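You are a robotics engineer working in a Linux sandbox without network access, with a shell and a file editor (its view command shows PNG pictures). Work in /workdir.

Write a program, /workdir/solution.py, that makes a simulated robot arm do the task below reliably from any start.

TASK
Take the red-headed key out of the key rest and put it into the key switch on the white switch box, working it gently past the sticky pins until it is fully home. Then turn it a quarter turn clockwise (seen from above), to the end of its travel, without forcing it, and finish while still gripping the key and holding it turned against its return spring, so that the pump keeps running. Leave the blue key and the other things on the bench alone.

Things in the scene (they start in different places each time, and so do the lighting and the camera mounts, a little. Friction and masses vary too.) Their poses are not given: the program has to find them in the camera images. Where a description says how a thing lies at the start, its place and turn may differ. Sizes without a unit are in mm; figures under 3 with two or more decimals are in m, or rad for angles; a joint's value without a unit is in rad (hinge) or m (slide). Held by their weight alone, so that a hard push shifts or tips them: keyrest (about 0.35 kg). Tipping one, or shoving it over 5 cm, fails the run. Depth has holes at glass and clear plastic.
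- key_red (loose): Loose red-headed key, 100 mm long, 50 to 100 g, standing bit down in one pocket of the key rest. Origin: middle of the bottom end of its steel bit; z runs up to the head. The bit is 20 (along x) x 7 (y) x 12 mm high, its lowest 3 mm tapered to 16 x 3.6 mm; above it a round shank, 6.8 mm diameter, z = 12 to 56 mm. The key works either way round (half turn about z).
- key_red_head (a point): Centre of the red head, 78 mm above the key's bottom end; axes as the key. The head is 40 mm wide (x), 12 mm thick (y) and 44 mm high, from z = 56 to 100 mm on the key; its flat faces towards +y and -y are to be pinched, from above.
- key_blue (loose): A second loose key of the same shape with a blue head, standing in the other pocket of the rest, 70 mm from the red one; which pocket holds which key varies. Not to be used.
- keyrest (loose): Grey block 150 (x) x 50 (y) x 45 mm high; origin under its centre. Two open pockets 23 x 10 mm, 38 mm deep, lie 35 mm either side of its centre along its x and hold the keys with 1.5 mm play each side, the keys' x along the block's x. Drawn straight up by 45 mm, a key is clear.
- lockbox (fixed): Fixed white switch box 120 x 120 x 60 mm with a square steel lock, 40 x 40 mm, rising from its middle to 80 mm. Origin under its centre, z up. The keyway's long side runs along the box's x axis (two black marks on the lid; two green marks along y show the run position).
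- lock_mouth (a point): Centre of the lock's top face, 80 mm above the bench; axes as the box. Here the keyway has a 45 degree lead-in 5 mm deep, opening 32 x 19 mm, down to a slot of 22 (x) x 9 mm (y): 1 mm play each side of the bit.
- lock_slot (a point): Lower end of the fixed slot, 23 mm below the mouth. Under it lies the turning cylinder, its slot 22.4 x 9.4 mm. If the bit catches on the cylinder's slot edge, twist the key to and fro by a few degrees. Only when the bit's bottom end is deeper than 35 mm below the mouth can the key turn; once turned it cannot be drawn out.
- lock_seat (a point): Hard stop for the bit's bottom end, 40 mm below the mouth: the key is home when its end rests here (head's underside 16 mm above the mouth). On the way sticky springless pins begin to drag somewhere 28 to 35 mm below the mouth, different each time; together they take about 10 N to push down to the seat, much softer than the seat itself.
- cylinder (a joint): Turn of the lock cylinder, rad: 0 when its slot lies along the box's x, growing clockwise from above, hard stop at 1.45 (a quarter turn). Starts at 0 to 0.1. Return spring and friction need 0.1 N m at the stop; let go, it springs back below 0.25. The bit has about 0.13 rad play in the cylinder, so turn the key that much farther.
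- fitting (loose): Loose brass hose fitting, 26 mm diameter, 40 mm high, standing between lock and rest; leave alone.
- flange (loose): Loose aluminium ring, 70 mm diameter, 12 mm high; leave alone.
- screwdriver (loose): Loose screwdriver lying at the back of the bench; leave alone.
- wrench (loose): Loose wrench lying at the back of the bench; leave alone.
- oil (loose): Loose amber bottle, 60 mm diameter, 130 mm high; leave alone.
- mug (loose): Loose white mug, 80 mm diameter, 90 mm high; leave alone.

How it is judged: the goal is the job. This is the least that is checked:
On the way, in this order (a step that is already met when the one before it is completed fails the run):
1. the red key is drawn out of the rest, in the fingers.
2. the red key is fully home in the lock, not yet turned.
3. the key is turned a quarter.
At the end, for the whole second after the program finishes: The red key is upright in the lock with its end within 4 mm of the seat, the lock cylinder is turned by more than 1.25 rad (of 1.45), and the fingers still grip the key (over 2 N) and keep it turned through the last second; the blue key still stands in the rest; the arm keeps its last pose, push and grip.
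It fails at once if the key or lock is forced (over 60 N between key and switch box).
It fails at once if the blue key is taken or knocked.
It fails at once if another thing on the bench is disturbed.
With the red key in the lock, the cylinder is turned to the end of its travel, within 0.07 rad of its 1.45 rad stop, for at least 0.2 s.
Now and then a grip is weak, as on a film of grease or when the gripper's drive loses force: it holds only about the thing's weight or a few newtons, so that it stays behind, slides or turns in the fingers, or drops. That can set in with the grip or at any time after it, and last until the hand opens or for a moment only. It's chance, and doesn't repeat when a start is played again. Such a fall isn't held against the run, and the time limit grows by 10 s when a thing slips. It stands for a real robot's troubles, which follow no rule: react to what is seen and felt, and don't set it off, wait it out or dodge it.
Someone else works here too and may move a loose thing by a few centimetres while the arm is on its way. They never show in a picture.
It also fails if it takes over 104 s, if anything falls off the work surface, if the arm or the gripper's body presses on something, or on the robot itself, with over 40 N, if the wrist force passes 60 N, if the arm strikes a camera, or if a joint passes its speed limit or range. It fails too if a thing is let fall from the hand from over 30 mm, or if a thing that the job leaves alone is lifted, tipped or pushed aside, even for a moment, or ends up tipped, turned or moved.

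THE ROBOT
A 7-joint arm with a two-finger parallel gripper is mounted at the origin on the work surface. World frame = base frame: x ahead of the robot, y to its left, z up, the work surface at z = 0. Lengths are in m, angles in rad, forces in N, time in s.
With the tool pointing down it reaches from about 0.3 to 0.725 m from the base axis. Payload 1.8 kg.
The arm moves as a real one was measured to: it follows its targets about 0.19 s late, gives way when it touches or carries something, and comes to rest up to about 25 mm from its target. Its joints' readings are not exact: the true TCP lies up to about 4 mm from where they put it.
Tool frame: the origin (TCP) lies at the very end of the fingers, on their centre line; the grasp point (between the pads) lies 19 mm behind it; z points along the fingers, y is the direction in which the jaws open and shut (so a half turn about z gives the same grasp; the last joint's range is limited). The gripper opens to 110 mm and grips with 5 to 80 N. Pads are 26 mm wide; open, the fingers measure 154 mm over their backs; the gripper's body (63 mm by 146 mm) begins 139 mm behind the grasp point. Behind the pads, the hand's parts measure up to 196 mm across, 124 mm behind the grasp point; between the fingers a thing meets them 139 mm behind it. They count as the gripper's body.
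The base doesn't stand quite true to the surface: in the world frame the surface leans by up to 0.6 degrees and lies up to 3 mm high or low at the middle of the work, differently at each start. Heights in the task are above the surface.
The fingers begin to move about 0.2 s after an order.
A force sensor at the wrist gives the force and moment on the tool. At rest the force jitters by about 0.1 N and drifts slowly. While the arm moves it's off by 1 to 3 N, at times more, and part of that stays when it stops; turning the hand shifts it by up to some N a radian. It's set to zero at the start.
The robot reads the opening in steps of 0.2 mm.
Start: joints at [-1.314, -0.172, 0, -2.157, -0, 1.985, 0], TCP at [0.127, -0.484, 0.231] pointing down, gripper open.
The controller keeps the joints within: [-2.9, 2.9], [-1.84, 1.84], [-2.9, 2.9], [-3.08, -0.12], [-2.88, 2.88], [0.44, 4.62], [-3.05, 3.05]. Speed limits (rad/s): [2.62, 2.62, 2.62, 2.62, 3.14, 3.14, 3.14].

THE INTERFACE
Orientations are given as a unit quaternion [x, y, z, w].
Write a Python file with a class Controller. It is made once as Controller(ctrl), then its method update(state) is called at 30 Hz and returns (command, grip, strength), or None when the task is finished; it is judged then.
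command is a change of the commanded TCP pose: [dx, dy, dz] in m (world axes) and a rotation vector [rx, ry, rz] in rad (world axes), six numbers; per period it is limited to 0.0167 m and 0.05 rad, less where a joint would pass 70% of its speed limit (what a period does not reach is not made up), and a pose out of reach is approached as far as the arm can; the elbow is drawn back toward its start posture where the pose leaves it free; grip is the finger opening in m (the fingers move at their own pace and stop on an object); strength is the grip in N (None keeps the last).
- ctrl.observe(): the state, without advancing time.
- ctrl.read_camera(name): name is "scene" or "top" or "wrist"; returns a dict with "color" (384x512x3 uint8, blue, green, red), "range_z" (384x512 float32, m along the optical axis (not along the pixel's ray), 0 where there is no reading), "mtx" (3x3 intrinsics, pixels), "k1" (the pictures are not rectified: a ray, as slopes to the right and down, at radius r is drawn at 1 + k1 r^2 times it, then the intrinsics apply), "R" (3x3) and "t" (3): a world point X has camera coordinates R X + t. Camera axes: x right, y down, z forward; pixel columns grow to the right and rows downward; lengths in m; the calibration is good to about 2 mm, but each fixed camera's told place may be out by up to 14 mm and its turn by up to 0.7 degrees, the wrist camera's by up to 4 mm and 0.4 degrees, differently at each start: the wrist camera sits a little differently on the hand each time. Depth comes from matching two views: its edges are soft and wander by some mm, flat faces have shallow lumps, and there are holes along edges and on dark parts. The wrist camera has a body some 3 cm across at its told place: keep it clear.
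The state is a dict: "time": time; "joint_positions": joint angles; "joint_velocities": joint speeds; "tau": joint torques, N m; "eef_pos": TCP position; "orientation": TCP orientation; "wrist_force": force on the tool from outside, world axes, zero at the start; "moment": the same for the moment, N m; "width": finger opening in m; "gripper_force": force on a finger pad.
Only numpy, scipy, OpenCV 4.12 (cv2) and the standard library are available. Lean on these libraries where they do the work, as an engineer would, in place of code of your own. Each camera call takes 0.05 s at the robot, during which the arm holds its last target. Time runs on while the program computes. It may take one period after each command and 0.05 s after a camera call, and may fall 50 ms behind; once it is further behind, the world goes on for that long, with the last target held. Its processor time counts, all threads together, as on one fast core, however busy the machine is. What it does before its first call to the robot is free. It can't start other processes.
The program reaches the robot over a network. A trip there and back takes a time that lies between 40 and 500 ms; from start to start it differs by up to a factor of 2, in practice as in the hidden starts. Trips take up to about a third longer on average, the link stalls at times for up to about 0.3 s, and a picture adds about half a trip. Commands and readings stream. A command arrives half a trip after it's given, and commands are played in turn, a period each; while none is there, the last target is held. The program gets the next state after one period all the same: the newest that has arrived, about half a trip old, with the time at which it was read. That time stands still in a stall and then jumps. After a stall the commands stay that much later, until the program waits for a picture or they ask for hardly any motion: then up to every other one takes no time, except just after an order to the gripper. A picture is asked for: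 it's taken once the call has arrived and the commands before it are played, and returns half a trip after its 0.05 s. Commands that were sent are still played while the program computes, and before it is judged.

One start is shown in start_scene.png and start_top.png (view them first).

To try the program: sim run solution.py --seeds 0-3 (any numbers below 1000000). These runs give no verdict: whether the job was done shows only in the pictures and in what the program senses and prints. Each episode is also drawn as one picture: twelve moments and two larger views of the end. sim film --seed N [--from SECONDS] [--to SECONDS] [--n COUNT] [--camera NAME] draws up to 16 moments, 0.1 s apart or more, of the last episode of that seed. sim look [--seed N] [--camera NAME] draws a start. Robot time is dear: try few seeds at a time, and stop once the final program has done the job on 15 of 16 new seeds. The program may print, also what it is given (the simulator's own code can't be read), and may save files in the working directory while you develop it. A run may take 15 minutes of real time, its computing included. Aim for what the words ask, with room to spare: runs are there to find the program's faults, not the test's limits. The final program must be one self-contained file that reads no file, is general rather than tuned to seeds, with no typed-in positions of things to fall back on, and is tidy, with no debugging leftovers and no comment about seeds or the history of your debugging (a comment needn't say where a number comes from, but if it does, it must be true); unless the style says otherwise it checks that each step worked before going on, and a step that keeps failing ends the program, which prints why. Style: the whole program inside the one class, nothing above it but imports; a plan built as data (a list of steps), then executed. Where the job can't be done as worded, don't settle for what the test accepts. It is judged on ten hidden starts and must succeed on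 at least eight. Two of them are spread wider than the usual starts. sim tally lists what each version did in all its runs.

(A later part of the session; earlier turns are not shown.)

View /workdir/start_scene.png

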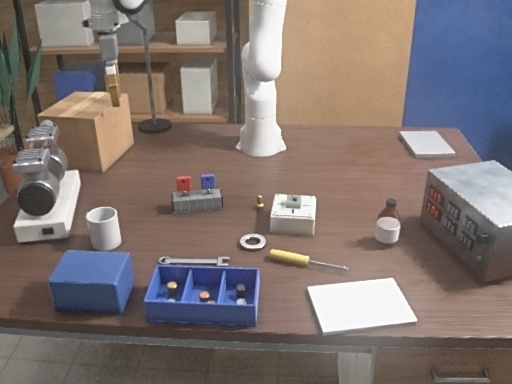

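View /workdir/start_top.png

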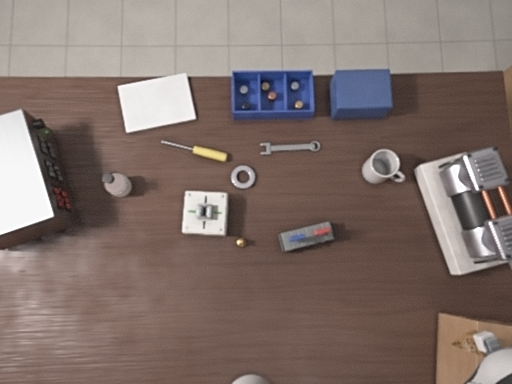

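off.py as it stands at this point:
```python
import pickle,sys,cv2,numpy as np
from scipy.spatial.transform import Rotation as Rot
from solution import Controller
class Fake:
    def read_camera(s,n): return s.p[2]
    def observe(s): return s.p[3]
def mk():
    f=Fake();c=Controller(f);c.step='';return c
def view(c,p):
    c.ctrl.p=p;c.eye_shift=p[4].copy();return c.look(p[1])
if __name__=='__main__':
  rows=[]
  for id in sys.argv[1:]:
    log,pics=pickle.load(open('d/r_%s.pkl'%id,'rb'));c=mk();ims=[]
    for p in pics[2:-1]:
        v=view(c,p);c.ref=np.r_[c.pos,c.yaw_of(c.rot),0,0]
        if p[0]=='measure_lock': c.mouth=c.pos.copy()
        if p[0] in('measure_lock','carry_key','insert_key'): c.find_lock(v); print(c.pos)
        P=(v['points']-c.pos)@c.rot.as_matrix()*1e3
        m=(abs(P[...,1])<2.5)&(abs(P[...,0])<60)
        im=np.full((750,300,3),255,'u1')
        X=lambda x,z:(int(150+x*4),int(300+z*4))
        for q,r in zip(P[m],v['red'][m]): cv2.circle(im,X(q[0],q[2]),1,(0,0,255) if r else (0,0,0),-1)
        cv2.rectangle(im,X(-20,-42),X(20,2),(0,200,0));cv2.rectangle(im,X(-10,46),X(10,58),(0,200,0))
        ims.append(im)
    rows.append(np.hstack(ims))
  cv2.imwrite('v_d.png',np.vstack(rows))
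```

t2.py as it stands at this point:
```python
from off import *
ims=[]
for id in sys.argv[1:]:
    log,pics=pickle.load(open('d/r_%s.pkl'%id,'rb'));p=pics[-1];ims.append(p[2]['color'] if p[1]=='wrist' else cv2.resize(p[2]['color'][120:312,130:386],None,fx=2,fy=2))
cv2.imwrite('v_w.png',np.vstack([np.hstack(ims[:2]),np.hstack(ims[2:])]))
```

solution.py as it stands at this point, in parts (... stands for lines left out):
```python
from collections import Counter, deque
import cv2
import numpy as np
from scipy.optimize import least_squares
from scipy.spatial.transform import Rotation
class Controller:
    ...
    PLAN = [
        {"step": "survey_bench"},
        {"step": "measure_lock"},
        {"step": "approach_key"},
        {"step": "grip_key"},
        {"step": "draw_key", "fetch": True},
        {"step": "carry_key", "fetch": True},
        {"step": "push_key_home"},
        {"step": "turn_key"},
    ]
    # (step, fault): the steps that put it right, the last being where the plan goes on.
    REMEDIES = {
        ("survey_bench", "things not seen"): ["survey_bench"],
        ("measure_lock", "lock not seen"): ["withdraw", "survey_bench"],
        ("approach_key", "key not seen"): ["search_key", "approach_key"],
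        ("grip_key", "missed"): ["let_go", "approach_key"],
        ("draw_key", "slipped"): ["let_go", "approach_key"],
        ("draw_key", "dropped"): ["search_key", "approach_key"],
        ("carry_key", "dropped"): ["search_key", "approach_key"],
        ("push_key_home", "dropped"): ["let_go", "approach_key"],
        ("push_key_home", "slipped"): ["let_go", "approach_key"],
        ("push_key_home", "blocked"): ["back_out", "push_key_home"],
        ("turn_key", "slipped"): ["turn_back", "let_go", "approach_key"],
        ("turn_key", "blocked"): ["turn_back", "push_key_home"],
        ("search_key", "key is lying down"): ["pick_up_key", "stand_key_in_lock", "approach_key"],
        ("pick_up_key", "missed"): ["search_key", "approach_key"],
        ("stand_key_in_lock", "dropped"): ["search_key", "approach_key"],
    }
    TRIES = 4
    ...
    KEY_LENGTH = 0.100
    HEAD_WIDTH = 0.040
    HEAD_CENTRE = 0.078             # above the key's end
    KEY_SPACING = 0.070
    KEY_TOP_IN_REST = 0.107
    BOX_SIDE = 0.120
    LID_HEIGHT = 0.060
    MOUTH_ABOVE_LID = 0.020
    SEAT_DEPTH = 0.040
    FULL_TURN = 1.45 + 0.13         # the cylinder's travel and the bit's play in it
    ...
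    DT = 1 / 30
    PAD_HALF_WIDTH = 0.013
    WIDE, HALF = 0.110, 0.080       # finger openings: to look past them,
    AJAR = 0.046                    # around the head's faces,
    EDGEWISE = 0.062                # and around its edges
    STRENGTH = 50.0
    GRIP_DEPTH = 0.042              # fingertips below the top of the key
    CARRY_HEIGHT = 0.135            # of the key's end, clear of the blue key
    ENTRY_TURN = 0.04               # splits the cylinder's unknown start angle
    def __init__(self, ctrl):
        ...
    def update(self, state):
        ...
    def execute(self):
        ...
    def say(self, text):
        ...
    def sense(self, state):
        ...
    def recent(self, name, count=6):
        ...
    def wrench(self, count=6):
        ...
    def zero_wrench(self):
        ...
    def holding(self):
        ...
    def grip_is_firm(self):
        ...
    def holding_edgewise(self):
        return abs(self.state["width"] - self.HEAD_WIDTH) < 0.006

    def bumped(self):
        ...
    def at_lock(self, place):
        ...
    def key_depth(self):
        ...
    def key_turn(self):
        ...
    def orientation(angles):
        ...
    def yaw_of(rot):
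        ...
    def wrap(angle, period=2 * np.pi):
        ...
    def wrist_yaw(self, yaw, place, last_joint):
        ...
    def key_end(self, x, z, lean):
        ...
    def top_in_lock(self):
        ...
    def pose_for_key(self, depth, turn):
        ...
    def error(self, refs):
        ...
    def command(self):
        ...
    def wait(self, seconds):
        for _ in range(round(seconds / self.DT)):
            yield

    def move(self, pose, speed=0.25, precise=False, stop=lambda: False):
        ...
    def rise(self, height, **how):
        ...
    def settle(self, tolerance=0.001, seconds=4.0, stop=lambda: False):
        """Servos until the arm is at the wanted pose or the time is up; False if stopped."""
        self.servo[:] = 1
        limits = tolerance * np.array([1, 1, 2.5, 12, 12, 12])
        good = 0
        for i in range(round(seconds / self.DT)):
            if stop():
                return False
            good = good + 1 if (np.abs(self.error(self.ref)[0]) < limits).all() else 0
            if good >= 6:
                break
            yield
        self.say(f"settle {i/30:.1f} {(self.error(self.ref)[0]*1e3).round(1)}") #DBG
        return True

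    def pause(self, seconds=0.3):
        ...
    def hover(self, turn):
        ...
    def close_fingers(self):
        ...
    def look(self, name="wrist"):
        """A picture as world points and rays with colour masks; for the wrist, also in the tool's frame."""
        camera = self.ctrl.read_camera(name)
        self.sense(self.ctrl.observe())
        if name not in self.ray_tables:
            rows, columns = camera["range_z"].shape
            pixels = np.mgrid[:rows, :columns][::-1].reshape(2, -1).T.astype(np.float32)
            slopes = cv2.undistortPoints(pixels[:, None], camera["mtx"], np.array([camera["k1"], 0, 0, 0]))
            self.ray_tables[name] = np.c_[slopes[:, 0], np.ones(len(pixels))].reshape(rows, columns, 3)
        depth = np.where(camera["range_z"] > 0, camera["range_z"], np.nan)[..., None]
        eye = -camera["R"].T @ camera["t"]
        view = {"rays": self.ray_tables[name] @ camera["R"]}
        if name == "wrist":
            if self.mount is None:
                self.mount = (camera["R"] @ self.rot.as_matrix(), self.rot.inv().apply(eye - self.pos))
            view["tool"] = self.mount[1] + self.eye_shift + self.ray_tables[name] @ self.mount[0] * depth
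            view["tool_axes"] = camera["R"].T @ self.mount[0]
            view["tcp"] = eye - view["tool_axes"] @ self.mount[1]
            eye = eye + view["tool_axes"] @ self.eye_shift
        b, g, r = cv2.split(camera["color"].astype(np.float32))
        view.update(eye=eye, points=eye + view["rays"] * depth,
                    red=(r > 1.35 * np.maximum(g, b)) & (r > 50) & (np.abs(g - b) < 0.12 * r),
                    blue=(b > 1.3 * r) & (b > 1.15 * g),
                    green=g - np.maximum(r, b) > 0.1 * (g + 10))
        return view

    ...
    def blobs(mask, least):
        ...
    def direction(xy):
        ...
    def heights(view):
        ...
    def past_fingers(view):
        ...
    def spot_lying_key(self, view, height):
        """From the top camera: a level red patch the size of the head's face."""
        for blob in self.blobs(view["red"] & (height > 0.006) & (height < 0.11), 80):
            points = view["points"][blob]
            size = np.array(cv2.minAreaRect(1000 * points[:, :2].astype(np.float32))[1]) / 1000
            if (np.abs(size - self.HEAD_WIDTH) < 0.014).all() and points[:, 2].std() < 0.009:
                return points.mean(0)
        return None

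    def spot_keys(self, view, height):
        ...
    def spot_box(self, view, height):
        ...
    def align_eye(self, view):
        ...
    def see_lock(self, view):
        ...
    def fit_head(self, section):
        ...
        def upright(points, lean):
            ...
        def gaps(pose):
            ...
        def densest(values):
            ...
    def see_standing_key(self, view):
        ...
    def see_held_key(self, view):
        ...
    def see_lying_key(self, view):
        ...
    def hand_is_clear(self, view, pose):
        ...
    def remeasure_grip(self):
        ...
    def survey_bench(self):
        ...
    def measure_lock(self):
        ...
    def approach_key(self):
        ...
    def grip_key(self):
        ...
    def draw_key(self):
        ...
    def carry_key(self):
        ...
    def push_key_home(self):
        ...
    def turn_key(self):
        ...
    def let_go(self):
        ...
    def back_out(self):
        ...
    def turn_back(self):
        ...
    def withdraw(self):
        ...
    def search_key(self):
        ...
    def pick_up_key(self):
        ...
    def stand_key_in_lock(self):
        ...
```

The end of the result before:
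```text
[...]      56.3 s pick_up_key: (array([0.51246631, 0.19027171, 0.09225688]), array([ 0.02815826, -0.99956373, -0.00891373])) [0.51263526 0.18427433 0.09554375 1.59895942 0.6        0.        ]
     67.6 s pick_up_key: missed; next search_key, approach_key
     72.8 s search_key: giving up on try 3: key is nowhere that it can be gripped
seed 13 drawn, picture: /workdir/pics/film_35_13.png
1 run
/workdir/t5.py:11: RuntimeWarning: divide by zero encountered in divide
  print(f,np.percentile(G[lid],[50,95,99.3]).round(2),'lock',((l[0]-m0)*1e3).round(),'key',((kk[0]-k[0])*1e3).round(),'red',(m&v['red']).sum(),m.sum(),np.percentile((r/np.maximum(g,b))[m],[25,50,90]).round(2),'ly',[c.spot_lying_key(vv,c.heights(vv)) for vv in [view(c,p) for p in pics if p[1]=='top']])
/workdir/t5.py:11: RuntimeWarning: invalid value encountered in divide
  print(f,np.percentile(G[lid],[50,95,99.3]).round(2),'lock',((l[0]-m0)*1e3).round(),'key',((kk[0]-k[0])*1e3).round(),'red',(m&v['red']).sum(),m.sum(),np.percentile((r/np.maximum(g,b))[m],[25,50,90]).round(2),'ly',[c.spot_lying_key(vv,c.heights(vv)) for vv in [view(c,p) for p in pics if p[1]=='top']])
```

```bash
cd /workdir; sed -n '/^seed 13/,$p' o.txt | grep pick_up; cat > t6.py <<'E'
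from off import *
for id in('13569','4872'):
  log,pics=pickle.load(open('d/r_%s.pkl'%id,'rb'));c=mk()
  for p in pics:
    if p[0]=='search_key':
        v=view(c,p);h=c.heights(v)
        for b in c.blobs(v['red']&(h>.006)&(h<.11),60):
            P=v['points'][b];print(id,b.sum(),P.mean(0).round(3),cv2.minAreaRect(1000*P[:,:2].astype('f4'))[1],P[:,2].std(),np.percentile(P[:,2],[10,25,50,75,90]).round(3))
for l in log[::8]:
    if 42<l['time']<47: print(round(l['time'],1),l['eef_pos'].round(4),l['ref'][:3].round(4),l['width'],round(l['gripper_force']),l['wrist_force'].round(1),l['joint_positions'].round(2))
E
python3 t6.py; sim film --seed 13 --from 40 --to 47 --n 8 --camera wrist
```

```text
     31.4 s search_key: key is lying down; next pick_up_key, stand_key_in_lock, approach_key
     35.4 s pick_up_key: (array([0.51221186, 0.18993372, 0.09223017]), array([ 0.0245937 , -0.99969609,  0.00169672])) [0.51235942 0.18393554 0.0955807  1.59539254 0.6        0.        ]
     40.0 s pick_up_key: settle 1.1 [ -0.6  -0.8   1.6  -5.2  -5.1 -19.1]
     43.4 s pick_up_key: settle 2.1 [ 1.1  0.8  0.4 -4.5  6.3 -1.4]
     46.9 s pick_up_key: missed; next search_key, approach_key
     52.2 s search_key: key is lying down; next pick_up_key, stand_key_in_lock, approach_key
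     56.3 s pick_up_key: (array([0.51246631, 0.19027171, 0.09225688]), array([ 0.02815826, -0.99956373, -0.00891373])) [0.51263526 0.18427433 0.09554375 1.59895942 0.6        0.        ]
     60.8 s pick_up_key: settle 0.9 [ -1.2   0.    3.3   1.7  -8.7 -16.7]
     63.9 s pick_up_key: settle 1.9 [ 0.9  0.9  0.7 -3.6  5.5 -1.9]
     67.6 s pick_up_key: missed; next search_key, approach_key
13569 203 [0.559 0.503 0.077] (71.1361083984375, 6.855048179626465) 0.021435960550623672 [0.045 0.059 0.081 0.092 0.104]
13569 236 [0.469 0.26  0.067] (39.910762786865234, 51.53630828857422) 0.013126573294128195 [0.057 0.067 0.071 0.074 0.075]
4872 217 [0.518 0.202 0.1  ] (41.23817825317383, 47.5349006652832) 0.005703746238806226 [0.094 0.098 0.101 0.103 0.105]
4872 220 [0.518 0.202 0.1  ] (47.34513473510742, 39.26614761352539) 0.004441054372487348 [0.094 0.098 0.101 0.103 0.105]
4872 221 [0.518 0.203 0.096] (67.26277160644531, 38.4052619934082) 0.01589345699876013 [0.089 0.098 0.101 0.103 0.104]
42.2 [0.5102 0.1826 0.0987] [0.5124 0.1839 0.0956] 0.062016 0 [0.8 1.1 0.2] [ 0.71  0.4  -0.1  -1.83 -0.47  1.84 -0.76]
42.5 [0.5108 0.1826 0.0965] [0.5124 0.1839 0.0956] 0.062016 0 [ 2.1  0.3 -0.1] [ 0.72  0.4  -0.1  -1.84 -0.47  1.85 -0.76]
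42.7 [0.5109 0.182  0.0955] [0.5124 0.1839 0.0956] 0.062016 0 [ 0.2 -0.8 -0.6] [ 0.72  0.4  -0.11 -1.84 -0.47  1.85 -0.76]
43.0 [0.511  0.1831 0.0953] [0.5124 0.1839 0.0956] 0.062016 0 [0.5 0.8 0.8] [ 0.72  0.4  -0.11 -1.84 -0.47  1.86 -0.76]
43.3 [0.5114 0.1832 0.095 ] [0.5124 0.1839 0.0956] 0.062016 0 [0.3 0.  0.2] [ 0.73  0.4  -0.11 -1.84 -0.46  1.86 -0.76]
43.5 [0.5113 0.1828 0.0955] [0.5124 0.1839 0.0956] 0.062016 0 [ 0.8 -0.9 -0.3] [ 0.73  0.4  -0.12 -1.84 -0.46  1.86 -0.76]
43.8 [0.5113 0.1837 0.0963] [0.5124 0.1839 0.0956] 0.062016 0 [0.8 0.6 0.6] [ 0.73  0.4  -0.12 -1.84 -0.46  1.85 -0.76]
44.1 [0.5116 0.1833 0.0964] [0.5124 0.1839 0.0956] 0.062016 0 [ 1.  -0.3 -0.1] [ 0.74  0.4  -0.12 -1.84 -0.46  1.85 -0.76]
44.3 [0.5115 0.1833 0.0964] [0.5124 0.1839 0.0956] 0.062016 0 [ 0.4 -0.1 -0.1] [ 0.74  0.4  -0.13 -1.84 -0.46  1.85 -0.76]
44.6 [0.5116 0.1833 0.0965] [0.5124 0.1839 0.0956] 0.03264 50 [ 0.8 -0.2  0.1] [ 0.74  0.4  -0.13 -1.84 -0.46  1.85 -0.76]
44.9 [0.5117 0.1832 0.0967] [0.5124 0.1839 0.0956] 0.032436 50 [ 0.5  0.  -0.3] [ 0.74  0.4  -0.13 -1.84 -0.46  1.85 -0.76]
45.1 [0.5118 0.1832 0.0968] [0.5124 0.1839 0.0956] 0.032436 50 [ 0.4 -0.2 -0.5] [ 0.74  0.4  -0.13 -1.84 -0.46  1.85 -0.76]
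45.4 [0.5118 0.1831 0.0969] [0.5123 0.1865 0.0994] 0.032436 50 [ 0.5  0.  -0.5] [ 0.74  0.4  -0.13 -1.84 -0.46  1.85 -0.76]
45.6 [0.5119 0.1831 0.097 ] [0.512  0.1995 0.1183] 0.05304 0 [ 0.8 -0.1  0.2] [ 0.74  0.4  -0.13 -1.84 -0.46  1.85 -0.76]
45.9 [0.512  0.1829 0.0971] [0.5115 0.2193 0.1474] 0.062016 0 [ 0.8 -0.2 -0.2] [ 0.75  0.4  -0.13 -1.84 -0.46  1.85 -0.76]
46.1 [0.5119 0.184  0.0973] [0.5109 0.2417 0.1801] 0.062016 0 [ 0.8 -0.6 -0.8] [ 0.75  0.4  -0.13 -1.84 -0.46  1.85 -0.76]
46.4 [0.514  0.1971 0.1111] [0.5104 0.2622 0.21  ] 0.062016 0 [ 0.4  0.4 -0.4] [ 0.77  0.4  -0.13 -1.8  -0.45  1.82 -0.76]
46.7 [0.5139 0.2169 0.1418] [0.5101 0.2762 0.2305] 0.062016 0 [-1.   1.  -0.6] [ 0.79  0.4  -0.13 -1.72 -0.44  1.73 -0.76]
47.0 [0.5123 0.2358 0.1737] [0.51   0.2799 0.2404] 0.062016 0 [-0.  -0.7 -0.3] [ 0.82  0.4  -0.13 -1.63 -0.42  1.65 -0.78]
picture: /workdir/pics/part_1_13.png
```

```bash
cd /workdir; python3 - <<'E'
exec(open('ed.py').read())
rep('''        return abs(self.state["width"] - self.HEAD_WIDTH) < 0.006
''','''        """The fingertips bend on the head's edges, so the opening reads less than its width."""
        return 0.025 < self.state["width"] < self.HEAD_WIDTH + 0.005
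''')
rep('''            points = view["points"][blob]
            size =''','''            points = view["points"][blob]
            points = points[np.abs(points[:, 2] - np.median(points[:, 2])) < 0.010]
            if len(points) < 0.6 * blob.sum():
                continue
            size =''')
rep(".all() and points[:, 2].std() < 0.009:",".all():")
rep("> 0.1 * (g + 10)","> 0.085 * (g + 10)")
rep("for i in range(round(seconds / self.DT)):","for _ in range(round(seconds / self.DT)):")
s=''.join(l for l in s.splitlines(True) if '#DBG' not in l)
save()
E
cat solution.py; awk 'length>120' solution.py | wc -l
```

```text
from collections import Counter, deque

import cv2
import numpy as np
from scipy.optimize import least_squares
from scipy.spatial.transform import Rotation


class Controller:
    """Takes the red key from its rest, pushes it home in the lock, turns it and holds it there.

    Every step of the plan is a generator that yields once per control period. It returns None
    when it has checked that it worked, or else the name of what went wrong.
    """

    # The steps in order. Those marked "fetch" are left out when the key already stands in the lock.
    PLAN = [
        {"step": "survey_bench"},
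        {"step": "measure_lock"},
        {"step": "approach_key"},
        {"step": "grip_key"},
        {"step": "draw_key", "fetch": True},
        {"step": "carry_key", "fetch": True},
        {"step": "push_key_home"},
        {"step": "turn_key"},
    ]
    # (step, fault): the steps that put it right, the last being where the plan goes on.
    REMEDIES = {
        ("survey_bench", "things not seen"): ["survey_bench"],
        ("measure_lock", "lock not seen"): ["withdraw", "survey_bench"],
        ("approach_key", "key not seen"): ["search_key", "approach_key"],
        ("grip_key", "missed"): ["let_go", "approach_key"],
        ("draw_key", "slipped"): ["let_go", "approach_key"],
        ("draw_key", "dropped"): ["search_key", "approach_key"],
        ("carry_key", "dropped"): ["search_key", "approach_key"],
        ("push_key_home", "dropped"): ["let_go", "approach_key"],
        ("push_key_home", "slipped"): ["let_go", "approach_key"],
        ("push_key_home", "blocked"): ["back_out", "push_key_home"],
        ("turn_key", "slipped"): ["turn_back", "let_go", "approach_key"],
        ("turn_key", "blocked"): ["turn_back", "push_key_home"],
        ("search_key", "key is lying down"): ["pick_up_key", "stand_key_in_lock", "approach_key"],
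        ("pick_up_key", "missed"): ["search_key", "approach_key"],
        ("stand_key_in_lock", "dropped"): ["search_key", "approach_key"],
    }
    TRIES = 4

    # The things, in m and rad.
    KEY_LENGTH = 0.100
    HEAD_WIDTH = 0.040
    HEAD_CENTRE = 0.078             # above the key's end
    KEY_SPACING = 0.070
    KEY_TOP_IN_REST = 0.107
    BOX_SIDE = 0.120
    LID_HEIGHT = 0.060
    MOUTH_ABOVE_LID = 0.020
    SEAT_DEPTH = 0.040
    FULL_TURN = 1.45 + 0.13         # the cylinder's travel and the bit's play in it

    # The hand.
    DT = 1 / 30
    PAD_HALF_WIDTH = 0.013
    WIDE, HALF = 0.110, 0.080       # finger openings: to look past them,
    AJAR = 0.046                    # around the head's faces,
    EDGEWISE = 0.062                # and around its edges
    STRENGTH = 50.0
    GRIP_DEPTH = 0.042              # fingertips below the top of the key
    CARRY_HEIGHT = 0.135            # of the key's end, clear of the blue key
    ENTRY_TURN = 0.04               # splits the cylinder's unknown start angle

    def __init__(self, ctrl):
        self.ctrl = ctrl
        self.runner = self.execute()
        self.failures = Counter()
        self.states = deque(maxlen=60)
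        self.tare = np.zeros(6)
        self.opening = self.WIDE
        self.ref = None             # wanted TCP pose: x, y, z, yaw, pitch, roll
        self.refs = deque(maxlen=30)
        self.trim = np.zeros(6)     # learnt offset between the target sent and the pose reached
        self.nudge = np.zeros(6)
        self.servo = np.zeros(6)    # which axes are servoed to the wanted pose
        self.softness = 0.0         # m of sideways give per N
        self.dither = 0.0
        self.tick = 0
        self.ray_tables = {}
        self.mount = None
        self.eye_shift = np.zeros(3)

    # ---- Running the plan ----

    def update(self, state):
        self.sense(state)
        if self.ref is None:
            self.ref = np.r_[self.pos, self.yaw_of(self.rot), 0, 0]
            self.sent = (self.pos, self.rot)
            self.lookout = self.ref + [0, 0, 0.07, 0, 0, 0]     # out of the top camera's way
        try:
            next(self.runner)
        except StopIteration:
            return None
        return self.command(), self.opening, self.STRENGTH

    def execute(self):
        order = [entry["step"] for entry in self.PLAN]
        queue = deque(self.PLAN)
        while queue:
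            entry = queue.popleft()
            self.step = entry["step"]
            if entry.get("fetch") and self.at_lock(self.key_top):
                continue
            fault = yield from getattr(self, self.step)()
            if fault is None:
                continue
            self.failures[self.step] += 1
            remedy = self.REMEDIES.get((self.step, fault))
            if remedy is None or self.failures[self.step] >= self.TRIES:
                self.say(f"giving up on try {self.failures[self.step]}: {fault}")
                return
            self.say(f"{fault}; next {', '.join(remedy)}")
            queue = deque([{"step": step} for step in remedy[:-1]] + self.PLAN[order.index(remedy[-1]):])
        self.say("the key is home, turned and held")

    def say(self, text):
        print(f"{self.state['time']:5.1f} s {self.step}: {text}")

    # ---- Sensing ----

    def sense(self, state):
        self.state = state
        self.states.append(state)
        self.pos = np.array(state["eef_pos"])
        self.rot = Rotation.from_quat(state["orientation"])

    def recent(self, name, count=6):
        return np.array([state[name] for state in list(self.states)[-count:]])

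    def wrench(self, count=6):
        return np.r_[self.recent("wrist_force", count).mean(0), self.recent("moment", count).mean(0)] - self.tare

    def zero_wrench(self):
        self.tare = self.tare + self.wrench(12)

    def holding(self):
        return 0.006 < self.state["width"] < 0.020

    def grip_is_firm(self):
        return 0.006 < self.state["width"] < 0.0135 and self.state["gripper_force"] > 0.7 * self.STRENGTH

    def holding_edgewise(self):
        """The fingertips bend on the head's edges, so the opening reads less than its width."""
        return 0.025 < self.state["width"] < self.HEAD_WIDTH + 0.005

    def bumped(self):
        return np.linalg.norm(self.wrench()[:3]) > 6

    def at_lock(self, place):
        return np.linalg.norm(place[:2] - self.mouth[:2]) < 0.03

    def key_depth(self):
        """How far the key's end is below the lock's mouth, if it has not moved in the fingers."""
        return self.mouth[2] - (self.pos + self.rot.apply(self.tip))[2]

    def key_turn(self):
        return self.wrap(self.lock_yaw - self.yaw_of(self.rot))

    # ---- Geometry ----

    @staticmethod
    def orientation(angles):
        """The tool's orientation; it points straight down at zero pitch and roll."""
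        return Rotation.from_euler("ZYX", np.asarray(angles) + [0, 0, np.pi])

    @staticmethod
    def yaw_of(rot):
        jaw = rot.apply([0, 1, 0])
        return np.arctan2(jaw[0], -jaw[1])

    @staticmethod
    def wrap(angle, period=2 * np.pi):
        return (angle + period / 2) % period - period / 2

    def wrist_yaw(self, yaw, place, last_joint):
        """Of yaw and its half turns, the one that puts the last joint nearest the given angle."""
        ideal = np.arctan2(place[1], place[0]) - last_joint
        return ideal + self.wrap(yaw - ideal, np.pi)

    def key_end(self, x, z, lean):
        """The held key's end in the tool's frame, from the middle of its top and its lean."""
        return np.array([x + self.KEY_LENGTH * np.sin(lean), 0, z + self.KEY_LENGTH * np.cos(lean)])

    def top_in_lock(self):
        """About where the top of the key is when it stands on the pins."""
        return self.mouth + [0, 0, self.KEY_LENGTH - 0.033]

    def pose_for_key(self, depth, turn):
        """The TCP pose that holds the key upright on the lock's axis at this depth and turn."""
        angles = [self.lock_yaw - turn, self.lean, 0]
        return np.r_[self.mouth - [0, 0, depth] - self.orientation(angles).apply(self.tip), angles]

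    # ---- Moving ----

    def error(self, refs):
        pos = self.recent("eef_pos").mean(0)
        rot = Rotation.from_quat(self.recent("orientation")).mean()
        refs = np.atleast_2d(refs)
        return np.c_[refs[:, :3] - pos, (self.orientation(refs[:, 3:]) * rot.inv()).as_rotvec()]

    def command(self):
        """The change of target: the wanted pose, a PI correction and a dither against joint friction."""
        self.tick += 1
        self.refs.append(self.ref.copy())
        # Readings come late, so only a pose outside the span of the recent wanted ones is an error.
        errors = self.error(np.array(self.refs))
        error = np.clip(0, errors.min(0), errors.max(0))
        error[:2] += self.softness * self.wrench()[:2]
        error = self.servo * np.clip(error, -np.repeat([0.01, 0.04], 3), np.repeat([0.01, 0.04], 3))
        self.trim = np.clip(self.trim + 0.6 * self.DT * error, -np.repeat([0.03, 0.1], 3), np.repeat([0.03, 0.1], 3))
        self.nudge += 0.3 * (0.45 * error - self.nudge)
        self.dither += np.clip(self.servo.max() - self.dither, -0.15, 0.15)
        wave = np.sin(2 * np.pi * self.tick / 6 + np.array([0, 1.57, 2.3, 0, 1.57, 0]))
        offset = self.trim + self.nudge + self.dither * np.repeat([0.0055, 0.014], 3) * wave
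        pos = self.ref[:3] + offset[:3]
        rot = Rotation.from_rotvec(offset[3:]) * self.orientation(self.ref[3:])
        step = np.r_[pos - self.sent[0], (rot * self.sent[1].inv()).as_rotvec()]
        step /= max(1, np.linalg.norm(step[:3]) / 0.016, np.linalg.norm(step[3:]) / 0.048)
        self.sent = (self.sent[0] + step[:3], Rotation.from_rotvec(step[3:]) * self.sent[1])
        return step

    def wait(self, seconds):
        for _ in range(round(seconds / self.DT)):
            yield

    def move(self, pose, speed=0.25, precise=False, stop=lambda: False):
        """Glides to a pose (the angles left out stay as they are); False if stopped on the way."""
        start = self.ref.copy()
        span = np.r_[pose, start[len(pose):]] - start
        seconds = max(np.linalg.norm(span[:3]) / speed, np.linalg.norm(span[3:]) / 0.8, 0.3)
        self.servo[:] = precise
        for u in np.linspace(0, 1, round(seconds / self.DT) + 1)[1:]:
            if stop():
                return False
            self.ref = start + span * u * u * (3 - 2 * u)
            yield
        return True

    def rise(self, height, **how):
        return (yield from self.move(np.r_[self.ref[:2], height], **how))

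    def settle(self, tolerance=0.001, seconds=4.0, stop=lambda: False):
        """Servos until the arm is at the wanted pose or the time is up; False if stopped."""
        self.servo[:] = 1
        limits = tolerance * np.array([1, 1, 2.5, 12, 12, 12])
        good = 0
        for _ in range(round(seconds / self.DT)):
            if stop():
                return False
            good = good + 1 if (np.abs(self.error(self.ref)[0]) < limits).all() else 0
            if good >= 6:
                break
            yield
        return True

    def pause(self, seconds=0.3):
        """Lets the dither die away, so that the arm holds still for a picture."""
        self.servo[:] = 0
        yield from self.wait(seconds)

    def hover(self, turn):
        """Brings the held key's end to rest just above the lock's mouth."""
        yield from self.move(self.pose_for_key(-0.025, turn), speed=0.06, precise=True)
        yield from self.move(self.pose_for_key(-0.006, turn), speed=0.025, precise=True)
        yield from self.settle(0.0014)
        self.zero_wrench()

    def close_fingers(self):
        self.opening = 0.0
        for _ in range(round(2.0 / self.DT)):
            yield
            if self.recent("gripper_force").min() > 0.7 * self.STRENGTH:
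                break

    # ---- Seeing ----

    def look(self, name="wrist"):
        """A picture as world points and rays with colour masks; for the wrist, also in the tool's frame."""
        camera = self.ctrl.read_camera(name)
        self.sense(self.ctrl.observe())
        if name not in self.ray_tables:
            rows, columns = camera["range_z"].shape
            pixels = np.mgrid[:rows, :columns][::-1].reshape(2, -1).T.astype(np.float32)
            slopes = cv2.undistortPoints(pixels[:, None], camera["mtx"], np.array([camera["k1"], 0, 0, 0]))
            self.ray_tables[name] = np.c_[slopes[:, 0], np.ones(len(pixels))].reshape(rows, columns, 3)
        depth = np.where(camera["range_z"] > 0, camera["range_z"], np.nan)[..., None]
        eye = -camera["R"].T @ camera["t"]
        view = {"rays": self.ray_tables[name] @ camera["R"]}
        if name == "wrist":
            if self.mount is None:
                self.mount = (camera["R"] @ self.rot.as_matrix(), self.rot.inv().apply(eye - self.pos))
            view["tool"] = self.mount[1] + self.eye_shift + self.ray_tables[name] @ self.mount[0] * depth
            view["tool_axes"] = camera["R"].T @ self.mount[0]
            view["tcp"] = eye - view["tool_axes"] @ self.mount[1]
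            eye = eye + view["tool_axes"] @ self.eye_shift
        b, g, r = cv2.split(camera["color"].astype(np.float32))
        view.update(eye=eye, points=eye + view["rays"] * depth,
                    red=(r > 1.35 * np.maximum(g, b)) & (r > 50) & (np.abs(g - b) < 0.12 * r),
                    blue=(b > 1.3 * r) & (b > 1.15 * g),
                    green=g - np.maximum(r, b) > 0.085 * (g + 10))
        return view

    @staticmethod
    def blobs(mask, least):
        count, labels, stats, _ = cv2.connectedComponentsWithStats(mask.astype(np.uint8))
        return [labels == i for i in range(1, count) if stats[i, cv2.CC_STAT_AREA] >= least]

    @staticmethod
    def direction(xy):
        dx, dy = cv2.fitLine(xy.astype(np.float32), cv2.DIST_L2, 0, 1e-4, 1e-4)[:2, 0]
        return float(np.arctan2(dy, dx))

    @staticmethod
    def heights(view):
        """Height of each pixel above the bench; NaN outside the arm's reach."""
        points = view["points"]
        reach = np.hypot(points[..., 0], points[..., 1])
        zone = (reach > 0.25) & (reach < 0.80) & (points[..., 0] > 0.1)
        flat = points[zone & (np.abs(points[..., 2]) < 0.04)][::7]
        design = np.c_[flat[:, :2], np.ones(len(flat))]
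        keep = np.ones(len(flat), bool)
        for tolerance in (0.015, 0.008, 0.004, 0.004):
            plane = np.linalg.lstsq(design[keep], flat[keep, 2], rcond=None)[0]
            keep = np.abs(design @ plane - flat[:, 2]) < tolerance
        return np.where(zone, points[..., 2] - points[..., :2] @ plane[:2] - plane[2], np.nan)

    @staticmethod
    def past_fingers(view):
        """The pixels well clear of the hand's own outline, where depth is smeared."""
        return cv2.dilate((view["tool"][..., 2] < 0.02).astype(np.uint8), np.ones((13, 13))) == 0

    def spot_lying_key(self, view, height):
        """From the top camera: a level red patch the size of the head's face."""
        for blob in self.blobs(view["red"] & (height > 0.006) & (height < 0.11), 80):
< truncated lines 342-497 >
... len(shank) < 60:
            return None
        toward = shank.mean(0) / np.linalg.norm(shank.mean(0))
        return face.mean(0) + np.r_[middle, -0.006] @ axes, toward @ axes[:2]

    def hand_is_clear(self, view, pose):
        """Whether the hand, opened edgewise, can come in along its axis to this pose."""
        points = view["points"][(view["points"][..., 2] > pose[2] - 0.002) & self.past_fingers(view)]
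        local = self.orientation(pose[3:]).inv().apply(points - pose[:3])
        x, y, back = np.abs(local[:, 0]), np.abs(local[:, 1]), -local[:, 2]
        fingers = (back > -0.003) & (x < 0.02) & (y > 0.026) & (y < self.EDGEWISE / 2 + 0.008 + 0.3 * back)
        body = (back > 0.13) & (x < 0.045) & (y < 0.11)
        camera = np.linalg.norm(local - self.mount[1], axis=1) < 0.04
        return (fingers | body | camera).sum() < 15

    def remeasure_grip(self):
        """Updates where the key sits in the fingers; returns how far it has slid, or None if unseen."""
        yield from self.pause()
        held = self.see_held_key(self.look())
        if held is None:
            return None
        slid = max(abs(held[0][2] - self.tip[2]), 0.04 * abs(held[1] - self.lean))
        self.tip, self.lean = held
        return slid

    # ---- The steps ----

    def survey_bench(self):
        yield from self.pause(0.1)
        view = self.look("top")
        height = self.heights(view)
        keys, box = self.spot_keys(view, height), self.spot_box(view, height)
        if keys is None or box is None or not self.align_eye(self.look()):
            return "things not seen"
        self.key_top, self.key_yaw = keys
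        self.mouth, self.lock_yaw = box

    def measure_lock(self):
        """Looks at the lock from close by; each further try does so from another side, in case of glare."""
        yield from self.move(self.lookout)
        yield from self.move(np.r_[self.mouth[:2], 0.24, self.lock_yaw - 0.5 * self.failures[self.step]])
        yield from self.rise(0.16, speed=0.12)
        yield from self.pause(0.4)
        lock = self.see_lock(self.look())
        if lock is None:
            return "lock not seen"
        self.mouth = lock[0]
        self.lock_yaw = self.wrist_yaw(lock[1], self.mouth, -self.FULL_TURN / 2)

    def approach_key(self):
        """Comes to hover over the key, following it if it has been moved."""
        self.key_yaw = self.wrist_yaw(self.key_yaw, self.key_top, 0.0)
        if self.at_lock(self.key_top):
            self.key_yaw = self.lock_yaw - self.ENTRY_TURN
        above = self.key_top[2] + 0.05
        if np.linalg.norm(self.key_top[:2] - self.ref[:2]) > 0.05:
            yield from self.rise(max(self.ref[2], 0.20))
            yield from self.move(np.r_[self.key_top[:2], max(self.ref[2], above), self.key_yaw, 0])
        else:
            yield from self.rise(above, speed=0.1)
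        for _ in range(4):
            yield from self.move(np.r_[self.key_top[:2], above, self.key_yaw, 0], speed=0.1)
            yield from self.pause()
            key = self.see_standing_key(self.look())
            if key is None:
                break
            moved = np.linalg.norm(key[0] - self.key_top)
            self.key_top, self.key_yaw, _ = key
            if moved < 0.004 and above < self.key_top[2] + 0.03:
                return None
            if moved > 0.03:
                self.say(f"the key stands {1000 * moved:.0f} mm from where it was last seen")
            above, self.opening = self.key_top[2] + 0.02, self.HALF
        return "key not seen"

    def grip_key(self):
        """Lowers the fingers around the head, centres them on it and closes them."""
        self.opening = self.AJAR
        self.zero_wrench()
        for _ in range(3):
            grasp = np.r_[self.key_top - [0, 0, self.GRIP_DEPTH], self.key_yaw]
            arrived = yield from self.move(grasp, speed=0.05, precise=True, stop=self.bumped)
            if not (arrived and (yield from self.settle(stop=self.bumped))):
                return "missed"
            yield from self.pause()
            view = self.look()
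            key = self.see_standing_key(view)
            if key is None:
                return "missed"
            self.key_top, self.key_yaw, self.lean = key
            top = (self.key_top - view["tcp"]) @ view["tool_axes"]
            if (np.abs(top + [0, 0, self.GRIP_DEPTH]) < [0.004, 0.002, 0.004]).all():
                break
        else:
            return "missed"
        self.tip = self.key_end(top[0], top[2], self.lean)
        self.zero_wrench()
        yield from self.close_fingers()
        if not self.grip_is_firm():
            return "missed"

    def draw_key(self):
        """Lifts the key part way, checks that it came along, then lifts it clear."""
        start = self.ref[2]
        self.softness = 0.0004
        yield from self.rise(start + 0.024, speed=0.02, precise=True)
        slid = yield from self.remeasure_grip()
        if slid is None or slid > 0.004 or not self.grip_is_firm():
            yield from self.rise(start + min(slid or 0.0, 0.024), speed=0.02, precise=True)
            yield from self.wait(0.6)
            return "slipped"
        yield from self.rise(start + 0.052, speed=0.03, precise=True)
        self.softness = 0.0
        yield from self.rise(self.CARRY_HEIGHT + self.tip[2], speed=0.1)
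        if (yield from self.remeasure_grip()) is None:
            return "dropped"

    def carry_key(self):
        over = self.pose_for_key(self.mouth[2] - self.CARRY_HEIGHT, self.ENTRY_TURN)
        yield from self.rise(over[2], speed=0.1)
        yield from self.move(over, speed=0.2, stop=lambda: not self.holding())
        if (yield from self.remeasure_grip()) is None:
            return "dropped"
        yield from self.hover(self.ENTRY_TURN)
        if not self.holding():
            return "dropped"

    def push_key_home(self):
        """Feeds the key in under a force limit, twisting it when it catches, until it meets the seat."""
        fed, twist, stuck = self.key_depth(), 0.0, 0.0
        yield from self.move(self.pose_for_key(fed, self.ENTRY_TURN), precise=True)
        self.servo[2] = 0
        self.softness = 0.0004
        for _ in range(round(16 / self.DT)):
            depth, force = self.key_depth(), self.wrench()[2]
            limit = 10.0 if depth < 0.025 else 21.0
            stalled = force > 0.8 * limit and np.ptp(self.recent("eef_pos", 18)[:, 2]) < 0.0008
            stuck = stuck + self.DT if stalled else 0.0
            if stalled and depth > 0.033 or stuck > (1.5 if depth < 0.015 else 4.0):
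                break
            if depth > self.SEAT_DEPTH + 0.005 or not (self.holding() if depth < 0.025 else self.grip_is_firm()):
                break
            # The arm is a soft spring: its target leads it into the lock, but far only against a force.
            fed += self.DT * np.clip(0.0014 * (limit - force), -0.01, 0.013)
            fed = min(fed, self.SEAT_DEPTH + 0.010 + 0.002 * max(force, 0))
            twist = twist + self.DT if stalled or 0 < twist % 1.5 < 1.45 else 0.0
            self.ref = self.pose_for_key(fed, self.ENTRY_TURN + 0.07 * np.sin(2 * np.pi * twist / 1.5))
            yield
        yield from self.rise(max(self.ref[2], self.pos[2] - 0.009), speed=0.08)
        slid = yield from self.remeasure_grip()
        if slid is None:
            return "dropped"
        depth = self.key_depth()
        self.say(f"key's end {1000 * depth:.1f} mm below the mouth after a push of {force:.0f} N")
        if depth > 0.015 and (slid > 0.004 or not self.grip_is_firm()):
            return "slipped"
        if depth < self.SEAT_DEPTH - 0.003 or force < 14:
            return "blocked"

    def turn_key(self):
        """Turns briskly to short of the stop, then creeps until the moment rises above the spring's."""
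        fed = self.key_depth() + 0.009
        turn, spring = self.ENTRY_TURN, 0.1
        self.servo[:] = [1, 1, 0, 1, 1, 0]
        while turn < self.FULL_TURN + 0.2:
            if not self.grip_is_firm():
                return "slipped"
            moment = self.wrench()[5]
            near_stop = self.key_turn() > self.FULL_TURN - 0.06
            if not near_stop:
                spring += 0.15 * (moment - spring)
            if moment > (spring + 0.05 if near_stop else 0.25):
                break
            turn += self.DT * np.clip(2.5 * (self.FULL_TURN + 0.01 - turn), 0.025, min(0.5, 0.08 + 1.2 * turn))
            self.ref = self.pose_for_key(fed, turn)
            yield
        slid = yield from self.remeasure_grip()
        yield from self.wait(0.3)
        moment, turned, depth = self.wrench()[5], self.key_turn(), self.key_depth()
        self.say(f"turned {turned:.2f} rad against {moment:.2f} N m, end {1000 * depth:.1f} mm below the mouth")
        if slid is None or not self.grip_is_firm():
            return "slipped"
        if turned < self.FULL_TURN - 0.03 or moment < spring + 0.02 or depth < self.SEAT_DEPTH - 0.003:
            return "blocked"

    # ---- Remedies ----

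    def let_go(self):
        """Takes the load off the key and opens the fingers, leaving it standing."""
        self.softness = 0.0
        yield from self.rise(self.pos[2])
        if self.opening == 0.0:
            self.key_top = np.r_[self.pos[:2], (self.pos + self.rot.apply(self.tip))[2] + self.KEY_LENGTH]
            if self.at_lock(self.key_top):
                self.key_top = self.top_in_lock()
            else:
                self.key_top[2] = self.KEY_TOP_IN_REST
        self.opening = self.AJAR
        yield from self.wait(0.5)

    def back_out(self):
        """Draws the key out of the lock and lines it up afresh."""
        yield from self.move(self.pose_for_key(-0.03, self.ENTRY_TURN), speed=0.04, precise=True)
        self.softness = 0.0
        yield from self.pause()
        lock = self.see_lock(self.look())
        if lock is not None:
            self.mouth = lock[0]
        yield from self.remeasure_grip()
        yield from self.hover(self.ENTRY_TURN)

    def turn_back(self):
        yield from self.move(self.pose_for_key(self.key_depth(), self.ENTRY_TURN + 0.06))
        yield from self.wait(0.8)

    def withdraw(self):
        self.softness = 0.0
        yield from self.rise(self.lookout[2], speed=0.15)
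        self.opening = self.WIDE
        yield from self.move(self.lookout, speed=0.3)
        yield from self.pause()

    def search_key(self):
        """Looks from above whether the key stands in the lock or the rest, or is lying down."""
        yield from self.withdraw()
        view = self.look("top")
        height = self.heights(view)
        over_lock = np.linalg.norm(view["points"][..., :2] - self.mouth[:2], axis=2) < 0.05
        in_rest = self.spot_keys(view, height)
        lying = self.spot_lying_key(view, height)
        if (view["red"] & over_lock & (height > 0.125)).sum() >= 6:
            self.key_top = self.top_in_lock()
        elif in_rest is not None:
            self.key_top, self.key_yaw = in_rest
        elif lying is not None:
            self.key_top = lying
            return "key is lying down"
        else:
            return "key is nowhere that it can be gripped"

    def pick_up_key(self):
        """Grips the fallen key by the edges of its head, the hand leaning toward its end."""
        bearing = np.arctan2(self.key_top[1], self.key_top[0])
        yield from self.move(np.r_[self.key_top[:2], self.ref[2], bearing, 0], speed=0.3)
        yield from self.rise(self.key_top[2] + 0.18, speed=0.15)
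        yield from self.pause()
        view = self.look()
        key = self.see_lying_key(view)
        if key is None:
            return "key does not lie flat and free"
        centre, axis = key
        heading = np.arctan2(axis[1], axis[0])
        # Facing away from the key's end leaves the camera on top later, if the last joint allows it.
        away = self.wrap(heading + np.pi - bearing)
        yaw = bearing + (away if abs(away) < 2.3 else self.wrap(away, np.pi))
        poses = [np.r_[centre + 0.006 * axis + [0, 0, self.PAD_HALF_WIDTH * np.sin(tilt) - 0.004],
                       yaw, -tilt * np.cos(yaw - heading), 0] for tilt in (0.6, 0.45, 0.3)]
        grasp = next((pose for pose in poses if self.hand_is_clear(view, pose)), None)
        if grasp is None:
            return "no room for the hand"
        back = np.r_[self.orientation(grasp[3:]).apply([0, 0, -1]), 0, 0, 0]
        self.opening = self.EDGEWISE
        yield from self.move(grasp + 0.17 * back)
        yield from self.move(grasp + 0.025 * back, speed=0.08, precise=True)
        yield from self.settle(0.002, 2.0)
        self.zero_wrench()
        yield from self.move(grasp, speed=0.02, precise=True, stop=self.bumped)
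        yield from self.settle(0.0012, 2.5, stop=self.bumped)
        yield from self.pause()
        yield from self.close_fingers()
        held = self.rot.inv().apply([centre + self.HEAD_CENTRE * axis - self.pos, axis])
        self.tip, self.lean = held[0] * [1, 0, 1], np.arctan2(held[1, 0], held[1, 2])
        if not self.holding_edgewise():
            self.opening = self.EDGEWISE
            yield from self.wait(0.5)
            yield from self.move(grasp + 0.17 * back, speed=0.1)
            return "missed"
        yield from self.rise(0.25, speed=0.1)

    def stand_key_in_lock(self):
        """Swings the picked-up key upright, slips it into the keyway and lets go, to grip it properly."""
        bearing = np.arctan2(self.mouth[1], self.mouth[0])
        turns = [self.lock_yaw - bearing - self.wrap(self.lock_yaw - self.ENTRY_TURN + side - bearing)
                 for side in (-np.pi / 2, np.pi / 2)]
        # The hand leans far over: have it lean toward the middle of the bench.
        turn = min(turns, key=lambda turn: self.mouth[1] * self.lean * np.sin(self.lock_yaw - turn))
        over = self.pose_for_key(-0.07, turn)
        yield from self.move(np.r_[over[:2], 0.25, over[3:]], speed=0.2)
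        for shift in (0.0, 0.005, -0.005):
            centred = self.tip
            self.tip = centred + shift * np.array([np.cos(self.lean), 0, -np.sin(self.lean)])
            yield from self.hover(turn)
            if not self.holding_edgewise():
                return "dropped"
            self.servo[2], self.softness = 0, 0.0004
            for fed in np.linspace(-0.006, 0.036, 110):
                if self.key_depth() > 0.018 or self.wrench()[2] > 6:
                    break
                self.ref = self.pose_for_key(fed, turn)
                yield
            yield from self.wait(0.6)
            self.tip, self.softness = centred, 0.0
            if self.key_depth() > 0.012:
                yield from self.rise(self.pos[2])
                self.opening = self.EDGEWISE
                yield from self.wait(0.6)
                self.key_top = self.top_in_lock()
                return None
        return "keyway not found"
1
```

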